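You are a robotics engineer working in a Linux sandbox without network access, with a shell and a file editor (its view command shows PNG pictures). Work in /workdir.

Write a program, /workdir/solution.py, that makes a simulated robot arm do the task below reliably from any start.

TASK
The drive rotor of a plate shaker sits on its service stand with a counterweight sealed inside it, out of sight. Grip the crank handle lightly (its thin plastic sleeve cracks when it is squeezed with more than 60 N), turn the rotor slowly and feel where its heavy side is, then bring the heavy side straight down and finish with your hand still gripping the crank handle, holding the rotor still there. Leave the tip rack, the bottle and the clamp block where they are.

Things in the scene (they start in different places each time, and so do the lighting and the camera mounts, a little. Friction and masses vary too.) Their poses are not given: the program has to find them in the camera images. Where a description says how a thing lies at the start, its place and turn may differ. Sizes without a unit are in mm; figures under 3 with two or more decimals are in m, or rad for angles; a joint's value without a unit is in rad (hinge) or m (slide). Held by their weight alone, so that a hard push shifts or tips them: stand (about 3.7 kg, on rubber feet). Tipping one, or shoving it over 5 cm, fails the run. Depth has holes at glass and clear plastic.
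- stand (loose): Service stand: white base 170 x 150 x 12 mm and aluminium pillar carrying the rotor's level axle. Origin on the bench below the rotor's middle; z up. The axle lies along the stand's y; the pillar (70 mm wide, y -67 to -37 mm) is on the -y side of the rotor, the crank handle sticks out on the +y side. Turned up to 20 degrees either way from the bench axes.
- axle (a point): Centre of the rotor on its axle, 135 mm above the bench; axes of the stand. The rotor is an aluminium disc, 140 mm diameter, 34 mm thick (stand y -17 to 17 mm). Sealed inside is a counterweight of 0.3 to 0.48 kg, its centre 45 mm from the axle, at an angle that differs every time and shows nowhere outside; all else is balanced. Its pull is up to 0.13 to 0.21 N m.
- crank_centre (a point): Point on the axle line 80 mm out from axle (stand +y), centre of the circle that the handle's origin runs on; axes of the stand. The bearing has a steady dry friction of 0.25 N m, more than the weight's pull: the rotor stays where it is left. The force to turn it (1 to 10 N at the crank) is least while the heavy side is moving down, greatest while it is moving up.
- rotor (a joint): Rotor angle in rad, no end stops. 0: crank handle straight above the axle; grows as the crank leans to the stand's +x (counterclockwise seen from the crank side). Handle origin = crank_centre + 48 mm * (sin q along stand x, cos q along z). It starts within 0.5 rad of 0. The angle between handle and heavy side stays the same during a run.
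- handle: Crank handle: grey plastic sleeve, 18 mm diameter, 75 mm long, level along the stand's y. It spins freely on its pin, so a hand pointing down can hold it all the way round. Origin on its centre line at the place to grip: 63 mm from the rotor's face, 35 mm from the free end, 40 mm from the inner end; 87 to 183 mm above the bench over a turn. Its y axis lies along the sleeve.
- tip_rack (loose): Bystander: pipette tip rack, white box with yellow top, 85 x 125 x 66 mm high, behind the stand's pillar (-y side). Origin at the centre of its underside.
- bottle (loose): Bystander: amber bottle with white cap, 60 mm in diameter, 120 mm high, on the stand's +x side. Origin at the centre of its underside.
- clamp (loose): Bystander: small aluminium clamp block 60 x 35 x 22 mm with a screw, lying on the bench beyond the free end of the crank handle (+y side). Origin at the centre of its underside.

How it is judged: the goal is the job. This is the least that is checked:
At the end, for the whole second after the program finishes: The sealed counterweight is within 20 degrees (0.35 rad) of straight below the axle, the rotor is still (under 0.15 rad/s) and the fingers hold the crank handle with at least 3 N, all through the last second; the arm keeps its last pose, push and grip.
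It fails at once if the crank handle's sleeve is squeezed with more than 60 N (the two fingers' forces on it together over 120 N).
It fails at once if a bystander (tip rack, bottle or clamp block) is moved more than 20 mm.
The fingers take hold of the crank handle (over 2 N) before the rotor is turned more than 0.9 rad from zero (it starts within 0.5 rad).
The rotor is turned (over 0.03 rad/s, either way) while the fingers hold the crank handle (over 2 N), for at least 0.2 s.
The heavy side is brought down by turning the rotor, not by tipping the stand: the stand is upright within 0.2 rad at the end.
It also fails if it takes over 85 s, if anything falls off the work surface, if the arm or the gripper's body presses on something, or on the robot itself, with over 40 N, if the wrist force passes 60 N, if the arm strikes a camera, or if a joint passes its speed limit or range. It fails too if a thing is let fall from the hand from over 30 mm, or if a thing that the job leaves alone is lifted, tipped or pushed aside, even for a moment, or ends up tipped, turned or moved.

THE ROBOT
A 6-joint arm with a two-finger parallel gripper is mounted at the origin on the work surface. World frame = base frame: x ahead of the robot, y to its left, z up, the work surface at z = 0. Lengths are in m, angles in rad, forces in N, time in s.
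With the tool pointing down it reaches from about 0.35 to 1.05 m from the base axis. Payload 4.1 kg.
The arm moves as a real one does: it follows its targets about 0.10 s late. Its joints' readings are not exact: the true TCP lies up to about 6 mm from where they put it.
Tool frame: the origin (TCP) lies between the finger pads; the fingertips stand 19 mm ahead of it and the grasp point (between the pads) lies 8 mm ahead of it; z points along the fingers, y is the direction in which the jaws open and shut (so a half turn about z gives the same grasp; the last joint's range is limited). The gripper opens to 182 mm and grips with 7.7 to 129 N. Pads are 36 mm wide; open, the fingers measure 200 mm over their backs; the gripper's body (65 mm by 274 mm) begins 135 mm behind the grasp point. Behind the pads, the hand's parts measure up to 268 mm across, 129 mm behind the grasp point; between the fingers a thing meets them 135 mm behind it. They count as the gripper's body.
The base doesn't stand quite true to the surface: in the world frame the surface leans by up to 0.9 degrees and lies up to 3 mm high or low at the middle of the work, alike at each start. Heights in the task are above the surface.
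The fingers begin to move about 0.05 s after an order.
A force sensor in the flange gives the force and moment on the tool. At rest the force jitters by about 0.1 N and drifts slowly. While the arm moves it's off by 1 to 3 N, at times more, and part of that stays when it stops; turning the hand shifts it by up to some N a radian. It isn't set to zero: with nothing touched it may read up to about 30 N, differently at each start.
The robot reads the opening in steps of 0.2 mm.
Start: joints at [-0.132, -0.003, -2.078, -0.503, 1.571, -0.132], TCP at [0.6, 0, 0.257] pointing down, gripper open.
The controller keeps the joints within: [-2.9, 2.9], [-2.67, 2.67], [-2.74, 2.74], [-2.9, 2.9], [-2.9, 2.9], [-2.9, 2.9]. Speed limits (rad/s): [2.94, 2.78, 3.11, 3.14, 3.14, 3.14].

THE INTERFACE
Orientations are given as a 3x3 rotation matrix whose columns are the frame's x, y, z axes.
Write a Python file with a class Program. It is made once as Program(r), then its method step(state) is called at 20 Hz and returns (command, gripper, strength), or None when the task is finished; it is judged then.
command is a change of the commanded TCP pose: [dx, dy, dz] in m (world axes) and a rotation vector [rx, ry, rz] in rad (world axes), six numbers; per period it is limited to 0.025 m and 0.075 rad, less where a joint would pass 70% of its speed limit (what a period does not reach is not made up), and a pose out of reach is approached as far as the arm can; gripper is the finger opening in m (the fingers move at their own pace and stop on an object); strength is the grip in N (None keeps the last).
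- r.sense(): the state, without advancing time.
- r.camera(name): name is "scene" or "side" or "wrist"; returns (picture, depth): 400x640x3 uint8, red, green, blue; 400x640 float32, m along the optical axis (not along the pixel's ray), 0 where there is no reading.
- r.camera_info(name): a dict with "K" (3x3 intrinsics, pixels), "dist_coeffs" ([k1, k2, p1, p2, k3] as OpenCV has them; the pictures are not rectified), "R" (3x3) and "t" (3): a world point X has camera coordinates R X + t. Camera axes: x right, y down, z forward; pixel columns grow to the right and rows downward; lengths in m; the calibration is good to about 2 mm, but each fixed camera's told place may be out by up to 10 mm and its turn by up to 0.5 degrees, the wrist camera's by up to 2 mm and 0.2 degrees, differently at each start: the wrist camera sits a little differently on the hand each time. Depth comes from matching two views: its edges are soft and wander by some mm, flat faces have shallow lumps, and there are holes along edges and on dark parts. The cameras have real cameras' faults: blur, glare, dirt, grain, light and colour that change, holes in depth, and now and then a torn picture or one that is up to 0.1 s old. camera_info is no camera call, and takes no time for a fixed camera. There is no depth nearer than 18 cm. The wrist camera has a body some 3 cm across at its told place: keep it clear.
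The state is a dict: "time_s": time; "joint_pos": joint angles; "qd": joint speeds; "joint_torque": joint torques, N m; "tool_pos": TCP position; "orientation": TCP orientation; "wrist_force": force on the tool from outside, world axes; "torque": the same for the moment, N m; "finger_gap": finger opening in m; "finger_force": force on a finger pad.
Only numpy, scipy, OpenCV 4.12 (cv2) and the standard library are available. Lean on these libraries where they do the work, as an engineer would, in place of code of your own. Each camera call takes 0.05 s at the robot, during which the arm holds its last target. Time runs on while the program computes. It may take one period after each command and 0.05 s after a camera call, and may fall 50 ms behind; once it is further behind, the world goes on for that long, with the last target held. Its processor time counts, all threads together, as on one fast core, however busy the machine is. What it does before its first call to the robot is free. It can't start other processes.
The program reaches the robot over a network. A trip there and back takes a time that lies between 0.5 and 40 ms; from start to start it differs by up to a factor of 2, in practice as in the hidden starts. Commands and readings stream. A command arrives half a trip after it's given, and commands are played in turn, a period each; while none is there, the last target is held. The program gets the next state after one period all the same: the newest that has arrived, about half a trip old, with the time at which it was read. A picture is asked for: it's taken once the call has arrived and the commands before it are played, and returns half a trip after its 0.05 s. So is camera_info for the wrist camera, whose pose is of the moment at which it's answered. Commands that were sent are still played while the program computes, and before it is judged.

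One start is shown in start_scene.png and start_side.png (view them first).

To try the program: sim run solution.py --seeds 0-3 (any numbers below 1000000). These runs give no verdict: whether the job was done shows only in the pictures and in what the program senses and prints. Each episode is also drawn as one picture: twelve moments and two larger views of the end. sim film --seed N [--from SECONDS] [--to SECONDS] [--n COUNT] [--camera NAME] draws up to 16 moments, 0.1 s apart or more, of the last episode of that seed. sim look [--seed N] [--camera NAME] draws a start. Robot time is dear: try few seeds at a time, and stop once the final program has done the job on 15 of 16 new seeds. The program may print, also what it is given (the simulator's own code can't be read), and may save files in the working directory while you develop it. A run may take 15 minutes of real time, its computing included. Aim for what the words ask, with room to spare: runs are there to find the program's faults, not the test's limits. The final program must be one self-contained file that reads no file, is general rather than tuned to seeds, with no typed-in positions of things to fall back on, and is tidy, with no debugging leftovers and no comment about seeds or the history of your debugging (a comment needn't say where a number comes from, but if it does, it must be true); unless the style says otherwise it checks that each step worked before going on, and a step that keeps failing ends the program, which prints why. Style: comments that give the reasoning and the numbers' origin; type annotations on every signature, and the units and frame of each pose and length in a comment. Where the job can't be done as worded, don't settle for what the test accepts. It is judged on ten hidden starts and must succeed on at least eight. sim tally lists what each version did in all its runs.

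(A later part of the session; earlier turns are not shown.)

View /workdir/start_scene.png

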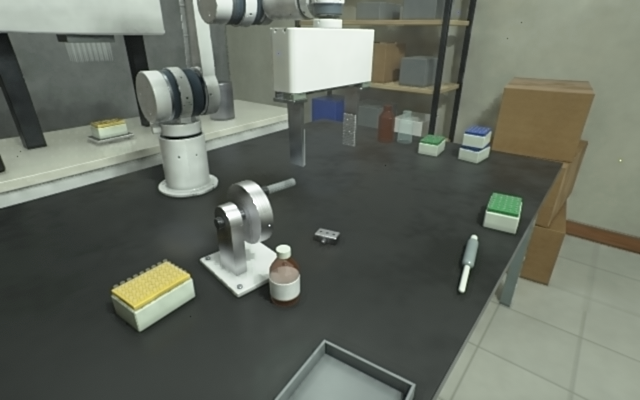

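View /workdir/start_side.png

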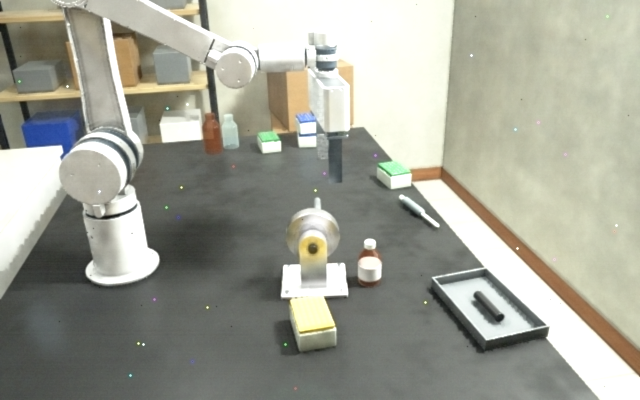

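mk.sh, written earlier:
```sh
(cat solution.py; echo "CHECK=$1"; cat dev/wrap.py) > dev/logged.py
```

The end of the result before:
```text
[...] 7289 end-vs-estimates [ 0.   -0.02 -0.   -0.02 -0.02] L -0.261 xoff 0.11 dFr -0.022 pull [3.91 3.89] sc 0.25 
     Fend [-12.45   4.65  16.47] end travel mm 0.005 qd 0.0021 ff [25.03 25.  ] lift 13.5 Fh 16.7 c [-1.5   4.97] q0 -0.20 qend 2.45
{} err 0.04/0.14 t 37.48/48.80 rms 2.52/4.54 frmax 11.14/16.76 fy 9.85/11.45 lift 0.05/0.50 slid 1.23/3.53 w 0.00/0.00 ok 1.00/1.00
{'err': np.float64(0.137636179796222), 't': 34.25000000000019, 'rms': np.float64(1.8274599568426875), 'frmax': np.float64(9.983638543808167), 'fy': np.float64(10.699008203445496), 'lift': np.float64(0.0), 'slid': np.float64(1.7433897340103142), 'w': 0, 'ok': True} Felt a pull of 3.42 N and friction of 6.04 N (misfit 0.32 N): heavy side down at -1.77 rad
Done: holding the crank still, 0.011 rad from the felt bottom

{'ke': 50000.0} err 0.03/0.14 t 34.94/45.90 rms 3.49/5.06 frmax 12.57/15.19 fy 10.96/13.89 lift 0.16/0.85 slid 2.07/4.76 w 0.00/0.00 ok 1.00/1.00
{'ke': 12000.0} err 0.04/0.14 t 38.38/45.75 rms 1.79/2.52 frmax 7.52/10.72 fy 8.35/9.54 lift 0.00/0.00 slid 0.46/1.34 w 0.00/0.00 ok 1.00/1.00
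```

```bash
cd /workdir; sh dev/mk.sh 0; sim run dev/logged.py --seeds 4-7 | tee dev/out.txt; python3 dev/chk.py $(grep -E '^    [0-9]+$' dev/out.txt)
```

```bash
cd /workdir; cat solution.py
```

```text
seed 4: ran (42.41 s, 0.38 s of it while the program computed)
  peaks (forces smoothed over 0.04 s; joint_speed as a share of its limit): {'wrist_N': 11.08, 'joint_speed': 0.31}
  printed:
    35910
    Stand(axle=array([0.61836051, 0.09114991, 0.12715531]), yaw=np.float64(0.0054784590926125875), crank=np.float64(0.45412260894470236))
    Felt a pull of 2.93 N and friction of 5.61 N (misfit 0.35 N): heavy side down at 1.27 rad
    Done: holding the crank still, 0.003 rad from the felt bottom
seed 5: ran (48.36 s, 0.41 s of it while the program computed)
  peaks (forces smoothed over 0.04 s; joint_speed as a share of its limit): {'wrist_N': 21.09, 'joint_speed': 0.34}
  printed:
    23452
    Stand(axle=array([0.57383292, 0.00313446, 0.12881601]), yaw=np.float64(0.06868510289455562), crank=np.float64(-0.08449548487451583))
    Felt a pull of 3.79 N and friction of 5.54 N (misfit 0.34 N): heavy side down at -3.09 rad
    Done: holding the crank still, 0.013 rad from the felt bottom
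seed 6: ran (40.33 s, 0.31 s of it while the program computed)
  peaks (forces smoothed over 0.04 s; joint_speed as a share of its limit): {'wrist_N': 13.29, 'joint_speed': 0.4}
  printed:
    14750
    Stand(axle=array([ 0.57689231, -0.11613181,  0.12934146]), yaw=np.float64(-0.4681316477315667), crank=np.float64(-0.4281576242957295))
    Felt a pull of 4.20 N and friction of 5.64 N (misfit 0.32 N): heavy side down at -1.89 rad
    Done: holding the crank still, 0.003 rad from the felt bottom
seed 7: ran (39.93 s, 0.35 s of it while the program computed)
  peaks (forces smoothed over 0.04 s; joint_speed as a share of its limit): {'wrist_N': 14.75, 'joint_speed': 0.35}
  printed:
    10112
    Stand(axle=array([ 4.79312888e-01, -3.92371753e-04,  1.28624848e-01]), yaw=np.float64(-0.24146854771934942), crank=np.float64(0.48313788824620085))
    Felt a pull of 3.84 N and friction of 5.57 N (misfit 0.34 N): heavy side down at 1.89 rad
    Done: holding the crank still, 0.017 rad from the felt bottom
seed 4 drawn, picture: /workdir/pics/film_14_4.png
seed 5 drawn, picture: /workdir/pics/film_14_5.png
seed 6 drawn, picture: /workdir/pics/film_14_6.png
seed 7 drawn, picture: /workdir/pics/film_14_7.png
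4 run
35910 end-vs-estimates [ 0.   -0.02 -0.01 -0.03 -0.03] L -0.260 xoff -0.17 dFr -0.018 pull [2.93 3.14] sc 0.29 
     Fend [-1.58  0.48  4.68] end travel mm 0.007 qd 0.0012 ff [25. 25.] lift 6.5 Fh 10.8 c [-0.61  5.21] q0 0.45 qend 1.27
23452 end-vs-estimates [-0.01 -0.   -0.02 -0.01 -0.01] L -0.259 xoff -0.03 dFr -0.028 pull [3.8  3.89] sc 0.23 
     Fend [-5.74  1.59 -0.06] end travel mm 0.008 qd 0.0014 ff [25.01 25.  ] lift 5.2 Fh 12.2 c [-0.66  4.87] q0 -0.08 qend -3.10
14750 end-vs-estimates [ 0.   -0.    0.01 -0.   -0.  ] L -0.264 xoff 0.01 dFr -0.018 pull [4.2  4.26] sc 0.29 
     Fend [  1.1  -10.94   5.7 ] end travel mm 0.007 qd 0.0016 ff [25.   24.99] lift 8.5 Fh 11.6 c [0.37 5.12] q0 -0.43 qend -1.89
10112 end-vs-estimates [0.02 0.02 0.02 0.02 0.02] L -0.265 xoff -0.06 dFr -0.010 pull [3.85 3.9 ] sc 0.30 
     Fend [-4.26  4.56  6.9 ] end travel mm 0.007 qd 0.0018 ff [25.01 24.99] lift 9.7 Fh 14.4 c [-0.7   5.36] q0 0.48 qend 1.90
```

```text
"""Feel for the shaker rotor's hidden counterweight and turn it straight down.

1. Find the stand with the fixed cameras, then measure it closely with the wrist camera.
2. Zero the force sensor while the hand circles in free air.
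3. Grip the crank handle from above and turn slowly, yielding to side loads. Turn back whenever
   the going gets clearly uphill: hauling the weight over the top takes up to 10 N, about what
   was seen to slide the stand. This rocks the heavy side through the bottom both ways.
4. Fit friction plus a sine to the turning force; the sine's phase gives the heavy side.
5. Turn the heavy side down and hold the handle still.

Units are m, rad, s and N. Poses are in the world frame unless a comment says otherwise.
Stand axes: y along the axle towards the handle, z up. The crank angle is 0 with the
handle on top and grows towards the stand's +x.
"""
from __future__ import annotations

from collections import deque
from dataclasses import dataclass
from itertools import product
from typing import Any, Generator, TypeVar

import cv2
import numpy as np
from scipy import ndimage
from scipy.optimize import least_squares
from scipy.spatial.transform import Rotation

T = TypeVar("T")
Array = np.ndarray
State = dict[str, Any]
Command = tuple[Array, float, float]  # change of pose (m, rad; world), opening (m), grip (N)
Steps = Generator[Command, None, T]   # yields one command per period, then returns a T

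PERIOD = 0.05  # s
ATTEMPTS = 3
UP = np.array([0.0, 0.0, 1.0])

# The stand, from the task's description: m, in stand axes, measured from the rotor's centre.
AXLE_HEIGHT = 0.135  # above the bench
DISC_RADIUS, DISC_HALF_THICKNESS = 0.070, 0.017
PILLAR_HALF_WIDTH, PILLAR_Y, PILLAR_HALF_THICKNESS = 0.035, -0.052, 0.015
SLEEVE_RADIUS, SLEEVE_Y, SLEEVE_HALF_LENGTH = 0.009, 0.0775, 0.0375
CRANK_RADIUS, GRIP_Y = 0.048, 0.080

# Places for the TCP: m, in stand axes, from the rotor's centre. From the viewpoint the wrist
# camera sees the disc and all of the handle; on both, the fingertips clear the disc by 35 mm.
VIEWPOINT = np.array([0.0, 0.020, 0.135])
AIR_CIRCLE_CENTRE = np.array([0.0, GRIP_Y, 0.150])
AIR_CIRCLE_RADIUS = 0.015  # m

GRIP_DEPTH = 0.005    # m from TCP down to the handle's centre line: 14 mm short of the fingertips
GRIP_FORCE = 25.0     # N: under half of what cracks the sleeve, and holds the crank's 10 N
APPROACH_GAP = 0.070  # m: 26 mm of room on each side of the sleeve
TOUCH_FORCE = 8.0     # N: well above the sensor's error of up to 3 N in motion

CRANK_SPEED = 0.25    # rad/s
CRANK_ACCEL = 0.5     # rad/s^2
CRANK_FRICTION = 5.2  # N at the handle: the bearing's 0.25 N m over the crank's radius
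UPHILL_FORCE = 7.7    # N: friction plus most of the lightest weight's pull of 2.7 N
TAKE_UP = 0.12        # rad after a start or reversal before the rotor is sure to be sliding
OVERSHOOT = 0.6       # rad by which a sweep passes the bottom, once that is roughly known
YIELD_RATE = 0.2e-3   # m/s per N of side load: low, because the arm is stiff and answers late
SLOW_LOAD, CRAWL_LOAD, ABORT_LOAD = 6.0, 14.0, 40.0  # N: slow down, crawl, give up

# The arm, fitted to recordings of its own joint angles, TCP poses and joint torques.
SHOULDER = np.array([0.0, 0.0787, 0.3116])  # m from the base, in the frame turned by joint 1
UPPER_ARM, FOREARM, WRIST_TO_TCP = 0.4483, 0.4265, 0.2965  # m
JOINT_FRICTION = np.array([30.0, 23.5, 19.2, 5.8, 2.2, 1.2])                # N m
JOINT_STIFFNESS = np.array([4630.0, 5950.0, 3200.0, 1180.0, 410.0, 380.0])  # N m/rad
INTEGRAL_TIME = 0.25  # s, of each joint's PI servo
FREEZE_FORCE = 5.0    # N: a greater sideways or upward push on the tool halts the integrators
COMMAND_DELAY = 3     # periods from giving a command to reading its effect
REVERSAL_TRAVEL = 0.3e-3  # rad of joint travel over which friction is taken to build up


class StepFailed(Exception):
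    """A step of the job could not be done; the message says why."""


@dataclass
class Stand:
    """Where the stand is and how its crank lies."""

    axle: Array   # centre of the rotor (m, world)
    yaw: float    # turn of the stand about the vertical (rad)
    crank: float  # crank angle (rad)

    @property
    def axes(self) -> Array:
        """The stand's axes as columns (world)."""
        return Rotation.from_euler("z", self.yaw).as_matrix()

    @property
    def hand_orientation(self) -> Rotation:
        """Fingers down, jaws across the handle, wrist camera facing the rotor's crank side."""
        return Rotation.from_matrix(np.column_stack([self.axes[:, 1], self.axes[:, 0], -UP]))

    def to_world(self, point: Array) -> Array:
        """World position (m) of a point given in stand axes from the rotor's centre (m)."""
        return self.axle + self.axes @ point

    def to_local(self, points: Array) -> Array:
        """World points (m) in stand axes from the rotor's centre (m)."""
        return (points - self.axle) @ self.axes

    def radial(self, angle: float) -> Array:
        """Unit vector (world) from the axle towards the handle at a crank angle (rad)."""
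        return self.axes @ np.array([np.sin(angle), 0.0, np.cos(angle)])


@dataclass
class Imbalance:
    """What the turning force tells about the rotor; forces in N at the crank."""

    centre: Array      # x and z of the TCP's circle (m, stand axes, from the rotor's centre)
    down_angle: float  # angle on that circle (rad) that puts the heavy side straight down
    pull: float
    friction: float
    scatter: float     # r.m.s. misfit
    plausible: bool    # good enough to steer the next sweep by
    certain: bool      # good enough to finish on

    def turn_to_go(self, position: Array) -> float:
        """The shortest turn (rad) to heavy side down from a TCP position (m, in the axes of `centre`)."""
        return wrap(self.down_angle - np.arctan2(*(position[[0, 2]] - self.centre)))


def wrap(angle: float | Array) -> float | Array:
    """The same angle (rad) between -pi and pi."""
    return (angle + np.pi) % (2 * np.pi) - np.pi


# ---------------------------------------------------------------- seeing

def point_cloud(depth: Array, info: dict[str, Array]) -> Array:
    """World points (m) of a depth picture, without the unreliable pixels along depth edges."""
    jump = cv2.morphologyEx(depth, cv2.MORPH_GRADIENT, np.ones((3, 3), np.uint8))
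    rows, cols = np.nonzero((depth > 0) & (jump < 0.02))
    if len(rows) == 0:
        return np.empty((0, 3))
    pixels = np.column_stack([cols, rows]).astype(np.float32)[:, None]
    rays = cv2.convertPointsToHomogeneous(cv2.undistortPoints(pixels, info["K"], info["dist_coeffs"]))
    return (rays[:, 0] * depth[rows, cols][:, None] - info["t"]) @ info["R"]


def surface_distance(stand: Stand, points: Array) -> Array:
    """Signed distance (m) of world points from the nearest of disc, pillar and sleeve."""
    x, y, z = stand.to_local(points).T
    sleeve_x, sleeve_z = CRANK_RADIUS * np.sin(stand.crank), CRANK_RADIUS * np.cos(stand.crank)
    # Each part is an outline drawn out along y; the pillar's top is round about the axle.
    across = np.array([np.hypot(x, z) - DISC_RADIUS,
                       np.hypot(x, np.maximum(z, 0)) - PILLAR_HALF_WIDTH,
                       np.hypot(x - sleeve_x, z - sleeve_z) - SLEEVE_RADIUS])
    along = np.array([np.abs(y) - DISC_HALF_THICKNESS,
                      np.abs(y - PILLAR_Y) - PILLAR_HALF_THICKNESS,
                      np.abs(y - SLEEVE_Y) - SLEEVE_HALF_LENGTH])
    outside = np.hypot(np.maximum(across, 0), np.maximum(along, 0))
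    return (outside + np.minimum(np.maximum(across, along), 0)).min(axis=0)


def fit_stand(guess: Stand, points: Array, noise: float, count: int) -> tuple[float, Stand]:
    """Fit the stand to about `count` of the world points (m), good to `noise` (m).

    Returns the share of the points that lie on the fitted shape, and the fit.
    """
    points = points[::max(1, len(points) // count)]
    fit = least_squares(lambda p: surface_distance(Stand(p[:3], p[3], p[4]), points),
                        [*guess.axle, guess.yaw, guess.crank], loss="cauchy", f_scale=noise,
                        x_scale=[1, 1, 1, 1 / DISC_RADIUS, 1 / CRANK_RADIUS], max_nfev=30)
    return float(np.mean(np.abs(fit.fun) < 2 * noise)), Stand(fit.x[:3], fit.x[3], fit.x[4])


def search_stand(points: Array) -> list[tuple[float, Stand]]:
    """Scored fits of the stand to the tall things within reach in a fixed camera's points (m, world)."""
    reach = np.hypot(points[:, 0], points[:, 1])
    points = points[(points[:, 0] > 0.25) & (reach < 1.05) & (np.abs(points[:, 2]) < 0.3)]
    if len(points) == 0:
        return []
    bench = np.median(points[:, 2])
    # This slice holds the rotor's upper half and passes over the 120 mm bottle.
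    tall = points[(points[:, 2] > bench + 0.13) & (points[:, 2] < bench + 0.22)]
    if len(tall) == 0:
        return []
    cells = tuple(((tall[:, :2] - tall[:, :2].min(axis=0)) / 0.02).astype(int).T)
    occupied = np.zeros(np.max(cells, axis=1) + 1, bool)
    occupied[cells] = True
    labels = ndimage.label(ndimage.binary_dilation(occupied), np.ones((3, 3)))[0][cells]
    fits = []
    for label in np.argsort(-np.bincount(labels))[:3]:
        cluster = tall[labels == label]
        if len(cluster) < 150:
            continue
        x, y, _ = np.median(cluster, axis=0)
        # Disc and pillar are easily mistaken for each other, so start from several guesses (rad, m).
        for yaw, shift in product((-0.4, 0.0, 0.4), (0.0, 0.03)):
            guess = Stand(np.array([x, y + shift, bench + AXLE_HEIGHT]), yaw, 0.0)
            share, stand = fit_stand(guess, cluster, noise=0.003, count=400)
            upright = abs(stand.axle[2] - bench - AXLE_HEIGHT) < 0.015
            if upright and abs(stand.yaw) < 0.8:
                fits.append((share, stand))
    return fits


def measure_stand(rough: Stand, points: Array) -> Stand | None:
    """The stand fitted to the wrist camera's points (m, world); None if they don't bear it out."""
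    x, y, z = rough.to_local(points).T
    near = (np.abs(x) < 0.09) & (y > -0.09) & (y < 0.14) & (z > -0.005) & (z < 0.09)
    on_sleeve = near & (y > 0.055)
    if on_sleeve.sum() < 100:
        return None
    crank = np.arcsin(np.clip(np.median(x[on_sleeve]) / CRANK_RADIUS, -0.6, 0.6))
    _, stand = fit_stand(Stand(rough.axle, rough.yaw, crank), points[near], noise=0.005, count=800)
    share, stand = fit_stand(stand, points[near], noise=0.0015, count=2500)
    sleeve_misfit = np.median(np.abs(surface_distance(stand, points[on_sleeve])))
    return stand if share > 0.75 and sleeve_misfit < 0.002 else None


# ---------------------------------------------------------------- feeling

def fit_imbalance(positions: Array, forces: Array, directions: Array) -> Imbalance:
    """Fit TCP positions (m, from the rotor's centre) and forces on the hand (N), both in stand axes.

    With the weight `phase` ahead of the handle, turning in direction +1 or -1 gives a force
    along the crank circle of pull * sin(angle + phase) - friction * direction.
    """
    # The crank has led the hand along its true circle, which gives the angles.
    x, _, z = positions.T
    centre_x, centre_z = least_squares(lambda c: np.hypot(x - c[0], z - c[1]) - CRANK_RADIUS, [0.0, GRIP_DEPTH]).x
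    angles = np.unwrap(np.arctan2(x - centre_x, z - centre_z))
    turning = forces[:, 0] * np.cos(angles) - forces[:, 2] * np.sin(angles)
    terms = np.column_stack([np.sin(angles), np.cos(angles), -directions])
    fit = least_squares(lambda p: terms @ p - turning, np.zeros(3), loss="soft_l1", f_scale=0.5)
    sine, cosine, friction = fit.x
    down_angle = wrap(np.pi - np.arctan2(cosine, sine))
    pull, scatter = np.hypot(sine, cosine), np.sqrt(np.mean(fit.fun ** 2))
    # The description gives a pull of 2.7 to 4.4 N and 5.2 N of friction.
    plausible = np.ptp(angles) > 0.5 and 1.8 < pull < 6.0 and 3.5 < friction < 7.5 and scatter < 1.2
    # Friction cancels between the two ways through the bottom, or else over a whole turn.
    passes = [np.any((directions == way) & (np.abs(wrap(angles - down_angle - side)) < 0.05))
              for way, side in product((1, -1), (-0.1, 0.1))]
    return Imbalance(np.array([centre_x, centre_z]), down_angle, pull, friction, scatter, plausible,
                     certain=plausible and (all(passes) or np.ptp(angles) > 1.9 * np.pi))


# ---------------------------------------------------------------- moving

@dataclass
class Pose:
    """A pose of the TCP (m, world)."""

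    position: Array
    orientation: Rotation

    @staticmethod
    def of(state: State) -> Pose:
        return Pose(np.array(state["tool_pos"]), Rotation.from_matrix(state["orientation"]))

    def moved(self, change: Array) -> Pose:
        """This pose after a shift and a rotation vector (m, rad; world)."""
        return Pose(self.position + change[:3], Rotation.from_rotvec(change[3:]) * self.orientation)

    def change_to(self, other: Pose) -> Array:
        """The shift and rotation vector (m, rad; world) that lead to the other pose."""
        return np.r_[other.position - self.position, (other.orientation * self.orientation.inv()).as_rotvec()]


def jacobian(state: State) -> Array:
    """TCP motion (m, rad; world) per joint motion (rad) in the given state."""
    q, tcp, tool_z = state["joint_pos"], state["tool_pos"], state["orientation"][:, 2]
    base = Rotation.from_euler("z", q[0])
    pitches = np.cumsum([q[1], -q[2], q[3]])
    upper_arm, forearm, wrist_link = (base * Rotation.from_euler("y", pitches[:, None])).apply(UP)
    sideways = base.apply([0.0, 1.0, 0.0])
    shoulder = base.apply(SHOULDER)
    elbow = shoulder + UPPER_ARM * upper_arm
    wrist = tcp - WRIST_TO_TCP * tool_z
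    axes = np.array([UP, sideways, -sideways, sideways, wrist_link, tool_z])
    origins = np.array([np.zeros(3), shoulder, elbow, elbow + FOREARM * forearm, wrist, wrist])
    return np.vstack([np.cross(axes, tcp - origins).T, axes.T])


def spare_torque(state: State) -> Array:
    """Joint torques (N m) beyond those fitted to the arm's own weight with the hand pointing down."""
    q = state["joint_pos"]
    elbow = 8.5 + 23.3 * np.sin(q[1] - q[2])
    return state["joint_torque"] - np.array([0.0, -elbow - 54.8 * np.sin(q[1]), elbow, -6.5, 0.0, 0.0])


def freezing_push(force: Array) -> float:
    """The part of a force on the hand (N, world) that counts towards FREEZE_FORCE."""
    return float(np.linalg.norm([force[0], force[1], max(force[2], 0.0)]))


class FrictionCompensator:
    """Keeps the TCP on its path although the joints have much dry friction.

    A joint that reverses stalls until its servo has flipped the torque, which throws the TCP up
    to 6 mm off the crank circle: enough to drag the stand. So each joint's target leads by
    (torque needed - torque that the servo's integrator already gives) / stiffness.
    """

    def __init__(self, state: State, wanted: Pose) -> None:
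        self.sliding = np.zeros(6)  # each joint's friction as a share of its sliding value
< truncated lines 304-308 >
...[(wanted, np.zeros(6))] * COMMAND_DELAY, maxlen=COMMAND_DELAY)

    def target(self, state: State, wanted: Pose, step: Array, force: Array, load: Array) -> Pose:
        """The pose to command for the wanted one, which lies `step` (m, rad; world) beyond the last.

        `force` is the measured force on the hand and `load` the one to work against (N, world).
        """
        jac = jacobian(state)
        self.sliding = np.clip(self.sliding + np.linalg.solve(jac, step) / REVERSAL_TRAVEL, -1, 1)
        # The integral is what the torque readings hold beyond stiffness times error.
        commanded, growths = zip(*self.pending)
        error = np.linalg.solve(jac, Pose.of(state).change_to(commanded[0]))
        seen = spare_torque(state) / JOINT_STIFFNESS - error + np.sum(growths, axis=0) - growths[0] / 2
        self.integral += 0.3 * (seen - self.integral)  # gently, as the delay is only roughly known
        rate = np.interp(freezing_push(force) - FREEZE_FORCE, [-0.5, 0.5], [PERIOD / INTEGRAL_TIME, 0.0])
        needed = (JOINT_FRICTION * self.sliding - jac[:3].T @ load) / JOINT_STIFFNESS
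        self.lead = (needed - self.integral) / (1 + rate / 2)
        self.integral += rate * self.lead
        target = wanted.moved(jac @ self.lead)
        self.pending.append((target, rate * self.lead))
        return target


class Program:
    """The job, written as a generator that yields one command per period."""

    def __init__(self, r: Any) -> None:
        self.robot = r
        self.state = r.sense()
        self.wanted = Pose.of(self.state)  # where the TCP should be
        self.commanded = self.wanted       # the robot's target: differs while friction is made up for
        self.compensator: FrictionCompensator | None = None  # in use once the handle is held
        self.gap = float(self.state["finger_gap"])  # ordered finger opening (m)
        self.force_zero = np.zeros(3)  # the sensor's reading without load (N, world)
        self.centre = np.zeros(3)      # centre of the wanted crank circle (m, world), shifted by feel
        self.angle = 0.0               # wanted crank angle (rad)
        self.load = np.zeros(3)        # force on the hand that the arm should work against (N, world)
        self.job = self.run()

    def step(self, state: State) -> Command | None:
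        self.state = state
        try:
            return next(self.job, None)
        except StepFailed as reason:
            print(f"Stopped at {state['time_s']:.1f} s: {reason}")
            return None

    def run(self) -> Steps[None]:
        # Rising 60 mm lets the open fingers swing over the rotor and takes them out of the search.
        yield from self.move(self.wanted.position + 0.06 * UP)
        stand = yield from self.locate_stand()
        yield from self.zero_in_air(stand)
        stand = yield from self.grip_handle(stand)
        imbalance = yield from self.feel_imbalance(stand)
        yield from self.bring_down(stand, imbalance)

    # ---- basic motions

    @property
    def force(self) -> Array:
        """Force on the hand (N, world)."""
        return self.state["wrist_force"] - self.force_zero

    def command(self, position: Array, orientation: Rotation | None = None) -> Command:
        """This period's command for a TCP pose (m, world); by default the hand keeps its orientation."""
        target = wanted = Pose(position, self.wanted.orientation if orientation is None else orientation)
        if self.compensator:
            target = self.compensator.target(self.state, wanted, self.wanted.change_to(wanted), self.force, self.load)
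        change = self.commanded.change_to(target)
        self.wanted, self.commanded = wanted, target
        return change, self.gap, GRIP_FORCE

    def wait(self, seconds: float) -> Steps[None]:
        for _ in range(round(seconds / PERIOD)):
            yield self.command(self.wanted.position)

    def move(self, position: Array, orientation: Rotation | None = None, speed: float = 0.15,
             guarded: bool = False) -> Steps[bool]:
        """Move smoothly to a TCP pose (m, world) at a mean speed (m/s); False if a guarded move touched."""
        start = self.wanted
        change = start.change_to(Pose(position, start.orientation if orientation is None else orientation))
        # A mean of 0.7 rad/s peaks at 0.055 rad a period, inside the limit of 0.075.
        seconds = max(np.linalg.norm(change[:3]) / speed, np.linalg.norm(change[3:]) / 0.7, 0.5)
        for phase in np.linspace(0, np.pi, round(seconds / PERIOD) + 1)[1:]:
            if guarded and np.linalg.norm(self.force) > TOUCH_FORCE:
                return False
            pose = start.moved(change * (1 - np.cos(phase)) / 2)
            yield self.command(pose.position, pose.orientation)
        return True

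    # ---- finding the stand

    def look(self, camera: str) -> Array:
        """The points (m, world) that a camera sees now."""
        _, depth = self.robot.camera(camera)
        return point_cloud(depth, self.robot.camera_info(camera))

    def locate_stand(self) -> Steps[Stand]:
        """Find the stand roughly, then measure it from above with the wrist camera.

        The fixed cameras may be 10 mm out, whereas the wrist camera shares the hand's own error.
        """
        for _ in range(ATTEMPTS):
            fits = search_stand(self.look("scene")) + search_stand(self.look("side"))
            share, rough = max(fits, key=lambda fit: fit[0], default=(0.0, None))
            if share < 0.7:
                yield from self.wait(0.3)
                continue
            yield from self.move(rough.to_world(VIEWPOINT), rough.hand_orientation)
            yield from self.wait(0.5)
            # A picture may be torn or stale, so two in a row have to agree.
            previous = None
            for _ in range(5):
                stand = measure_stand(rough, self.look("wrist"))
                if (stand and previous and np.linalg.norm(stand.axle - previous.axle) < 0.002
                        and abs(stand.yaw - previous.yaw) < 0.02 and abs(stand.crank - previous.crank) < 0.04):
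                    return Stand((stand.axle + previous.axle) / 2, (stand.yaw + previous.yaw) / 2,
                                 (stand.crank + previous.crank) / 2)
                previous = stand
                yield from self.wait(0.1)
            yield from self.move(self.wanted.position + 0.04 * UP)
        raise StepFailed("the cameras gave no trustworthy pose for the stand and its handle")

    # ---- getting ready

    def zero_in_air(self, stand: Stand) -> Steps[None]:
        """Zero the force sensor, and learn the robot's exact target, over one circle in free air.

        A steady force offset feels just like the counterweight. The sensor's error follows the
        way the arm last moved, so a zero taken at rest was seen to be 0.5 N off; the mean over
        a circle at cranking speed, with the hand turned as for cranking, repeats far better.
        """
        self.gap = APPROACH_GAP
        centre = stand.to_world(AIR_CIRCLE_CENTRE)
        count = round(2 * np.pi * AIR_CIRCLE_RADIUS / (CRANK_SPEED * CRANK_RADIUS * PERIOD))
        lead_in = 15  # periods, to get under way
        path = [centre + AIR_CIRCLE_RADIUS * stand.radial(np.pi + 2 * np.pi * i / count)
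                for i in range(-lead_in, count)]
        yield from self.move(path[0], stand.hand_orientation)
        states = []
        for point in path:
            yield self.command(point)
            states.append(self.state)
        states = states[lead_in:]
        forces = np.array([state["wrist_force"] for state in states])
        if forces.std(axis=0).max() > 2.0:
            raise StepFailed("the force sensor is unsteady with the hand in free air")
        self.force_zero = forces.mean(axis=0)
        # Over a closed path the joints' integrators make the mean pose equal the mean target.
        position = np.mean([state["tool_pos"] for state in states], axis=0)
        orientation = Rotation.from_matrix([state["orientation"] for state in states]).mean()
        self.wanted = self.commanded = Pose(self.wanted.position + position - centre, orientation)

    def holds_handle(self) -> bool:
        """Whether the fingers press on something as thick as the sleeve."""
        return (abs(self.state["finger_gap"] - 2 * SLEEVE_RADIUS) < 0.004
                and self.state["finger_force"] > GRIP_FORCE / 3)

    def grip_handle(self, stand: Stand) -> Steps[Stand]:
        """Take the handle from above; returns the stand's pose as last measured."""
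        for attempt in range(ATTEMPTS):
            if attempt > 0:
                stand = yield from self.locate_stand()
            self.centre = stand.to_world(np.array([0.0, GRIP_Y, GRIP_DEPTH]))
            self.angle = stand.crank
            grip = self.centre + CRANK_RADIUS * stand.radial(self.angle)
            above = grip + 0.08 * UP
            yield from self.move(above, stand.hand_orientation)
            if (yield from self.move(grip, speed=0.06, guarded=True)):
                yield from self.wait(0.3)
                # Closing at about 40 mm/s keeps the pads from striking the sleeve.
                for self.gap in np.linspace(APPROACH_GAP, 0.0, 35):
                    yield self.command(grip)
                yield from self.wait(0.3)
                if self.holds_handle():
                    self.compensator = FrictionCompensator(self.state, self.wanted)
                    return stand
            self.gap = APPROACH_GAP
            yield from self.wait(0.6)
            yield from self.move(above)
        raise StepFailed("the fingers could not get hold of the crank handle")

    # ---- cranking

    def check_hold(self) -> None:
        if not self.holds_handle():
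            raise StepFailed("the crank handle slipped out of the fingers")
        if np.linalg.norm(self.force) > ABORT_LOAD:
            raise StepFailed("the crank resists far more than it should")

    def crank(self, stand: Stand, turn: float, limit: float = np.inf) -> Steps[list[State]]:
        """Turn the crank by `turn` (rad), or until that takes over `limit` (N).

        Returns the states met while the rotor was sliding.
        """
        direction, distance = np.sign(turn), abs(turn)
        travelled = speed = effort = 0.0  # rad, rad/s and smoothed turning force (N)
        side_load = np.zeros(3)           # smoothed force that does not turn the rotor (N, world)
        deadline = self.state["time_s"] + 1.5 * distance / CRANK_SPEED + 4.0
        states = []
        while (left := distance - travelled) > 1e-4:
            if self.state["time_s"] > deadline:
                raise StepFailed("the crank keeps binding")
            self.check_hold()
            ease = np.interp(np.linalg.norm(side_load), [SLOW_LOAD, CRAWL_LOAD], [1.0, 0.3])
            speed = min(speed + CRANK_ACCEL * PERIOD, ease * CRANK_SPEED, np.sqrt(2 * CRANK_ACCEL * left))
            advance = min(speed * PERIOD, left)
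            travelled += advance
            self.angle += direction * advance
            x, _, z = (self.state["tool_pos"] - self.centre) @ stand.axes
            ahead = direction * stand.radial(np.arctan2(x, z) + np.pi / 2)
            resistance = -self.force @ ahead
            effort += 0.15 * (resistance - effort)  # averages over about 0.3 s
            side_load += 0.5 * (self.force + resistance * ahead - side_load)
            self.centre += YIELD_RATE * PERIOD * side_load
            self.load += 0.3 * (-CRANK_FRICTION * ahead - self.load)
            if travelled > TAKE_UP:
                states.append(self.state)
                if effort > limit:
                    distance, limit = min(distance, travelled + speed ** 2 / (2 * CRANK_ACCEL)), np.inf
            yield self.command(self.centre + CRANK_RADIUS * stand.radial(self.angle))
        return states

    def feel_imbalance(self, stand: Stand) -> Steps[Imbalance]:
        """Sweep the rotor to and fro until the heavy side's place is certain."""
        whole_turn = 2 * np.pi + TAKE_UP
        # Setting off with the handle going down presses the stand on to the bench.
        turn = np.copysign(whole_turn, stand.crank)
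        states, directions = [], []
        for _ in range(5):
            sweep = yield from self.crank(stand, turn, UPHILL_FORCE)
            states += sweep
            directions += [np.sign(turn)] * len(sweep)
            positions = stand.to_local(np.array([state["tool_pos"] for state in states]))
            forces = (np.array([state["wrist_force"] for state in states]) - self.force_zero) @ stand.axes
            imbalance = fit_imbalance(positions, forces, np.array(directions))
            if imbalance.certain:
                print(f"Felt a pull of {imbalance.pull:.2f} N and friction of {imbalance.friction:.2f} N "
                      f"(misfit {imbalance.scatter:.2f} N): heavy side down at {imbalance.down_angle:.2f} rad")
                return imbalance
            if imbalance.plausible:
                turn = imbalance.turn_to_go(positions[-1])
                turn += np.copysign(OVERSHOOT, turn)
            else:
                turn = np.copysign(whole_turn, -turn)
        raise StepFailed("the turning force does not show a clear heavy side")

    def come_to_rest(self, stand: Stand) -> Steps[bool]:
        """Stop so that no joint slips once the arm is left alone; True if it is still and lightly loaded."""
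        yield from self.wait(0.3)
        # Want the pose the arm is in, with no joint pushing against its friction.
        self.wanted = Pose.of(self.state)
        self.centre = self.wanted.position - CRANK_RADIUS * stand.radial(self.angle)
        self.compensator.sliding[:] = 0.0
        self.load = self.force
        yield from self.wait(4 * INTEGRAL_TIME)
        before = self.state["tool_pos"]
        yield from self.wait(1.0)
        self.check_hold()
        return np.linalg.norm(self.state["tool_pos"] - before) < 0.0002 and np.linalg.norm(self.force) < CRAWL_LOAD

    def bring_down(self, stand: Stand, imbalance: Imbalance) -> Steps[None]:
        """Turn the heavy side straight down and check that the hand rests there."""
        def turn_to_go() -> float:
            return imbalance.turn_to_go(stand.to_local(self.state["tool_pos"]))

        for attempt in range(ATTEMPTS + 1):
            if attempt > 0:  # back off, to either side in turn, and come in afresh
                yield from self.crank(stand, 0.2 * (-1) ** attempt)
            yield from self.wait(COMMAND_DELAY * PERIOD)
            yield from self.crank(stand, turn_to_go())
            if (yield from self.come_to_rest(stand)) and abs(turn_to_go()) < 0.06:
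                print(f"Done: holding the crank still, {abs(turn_to_go()):.3f} rad from the felt bottom")
                return
        raise StepFailed("the rotor would not rest with its heavy side down")
```

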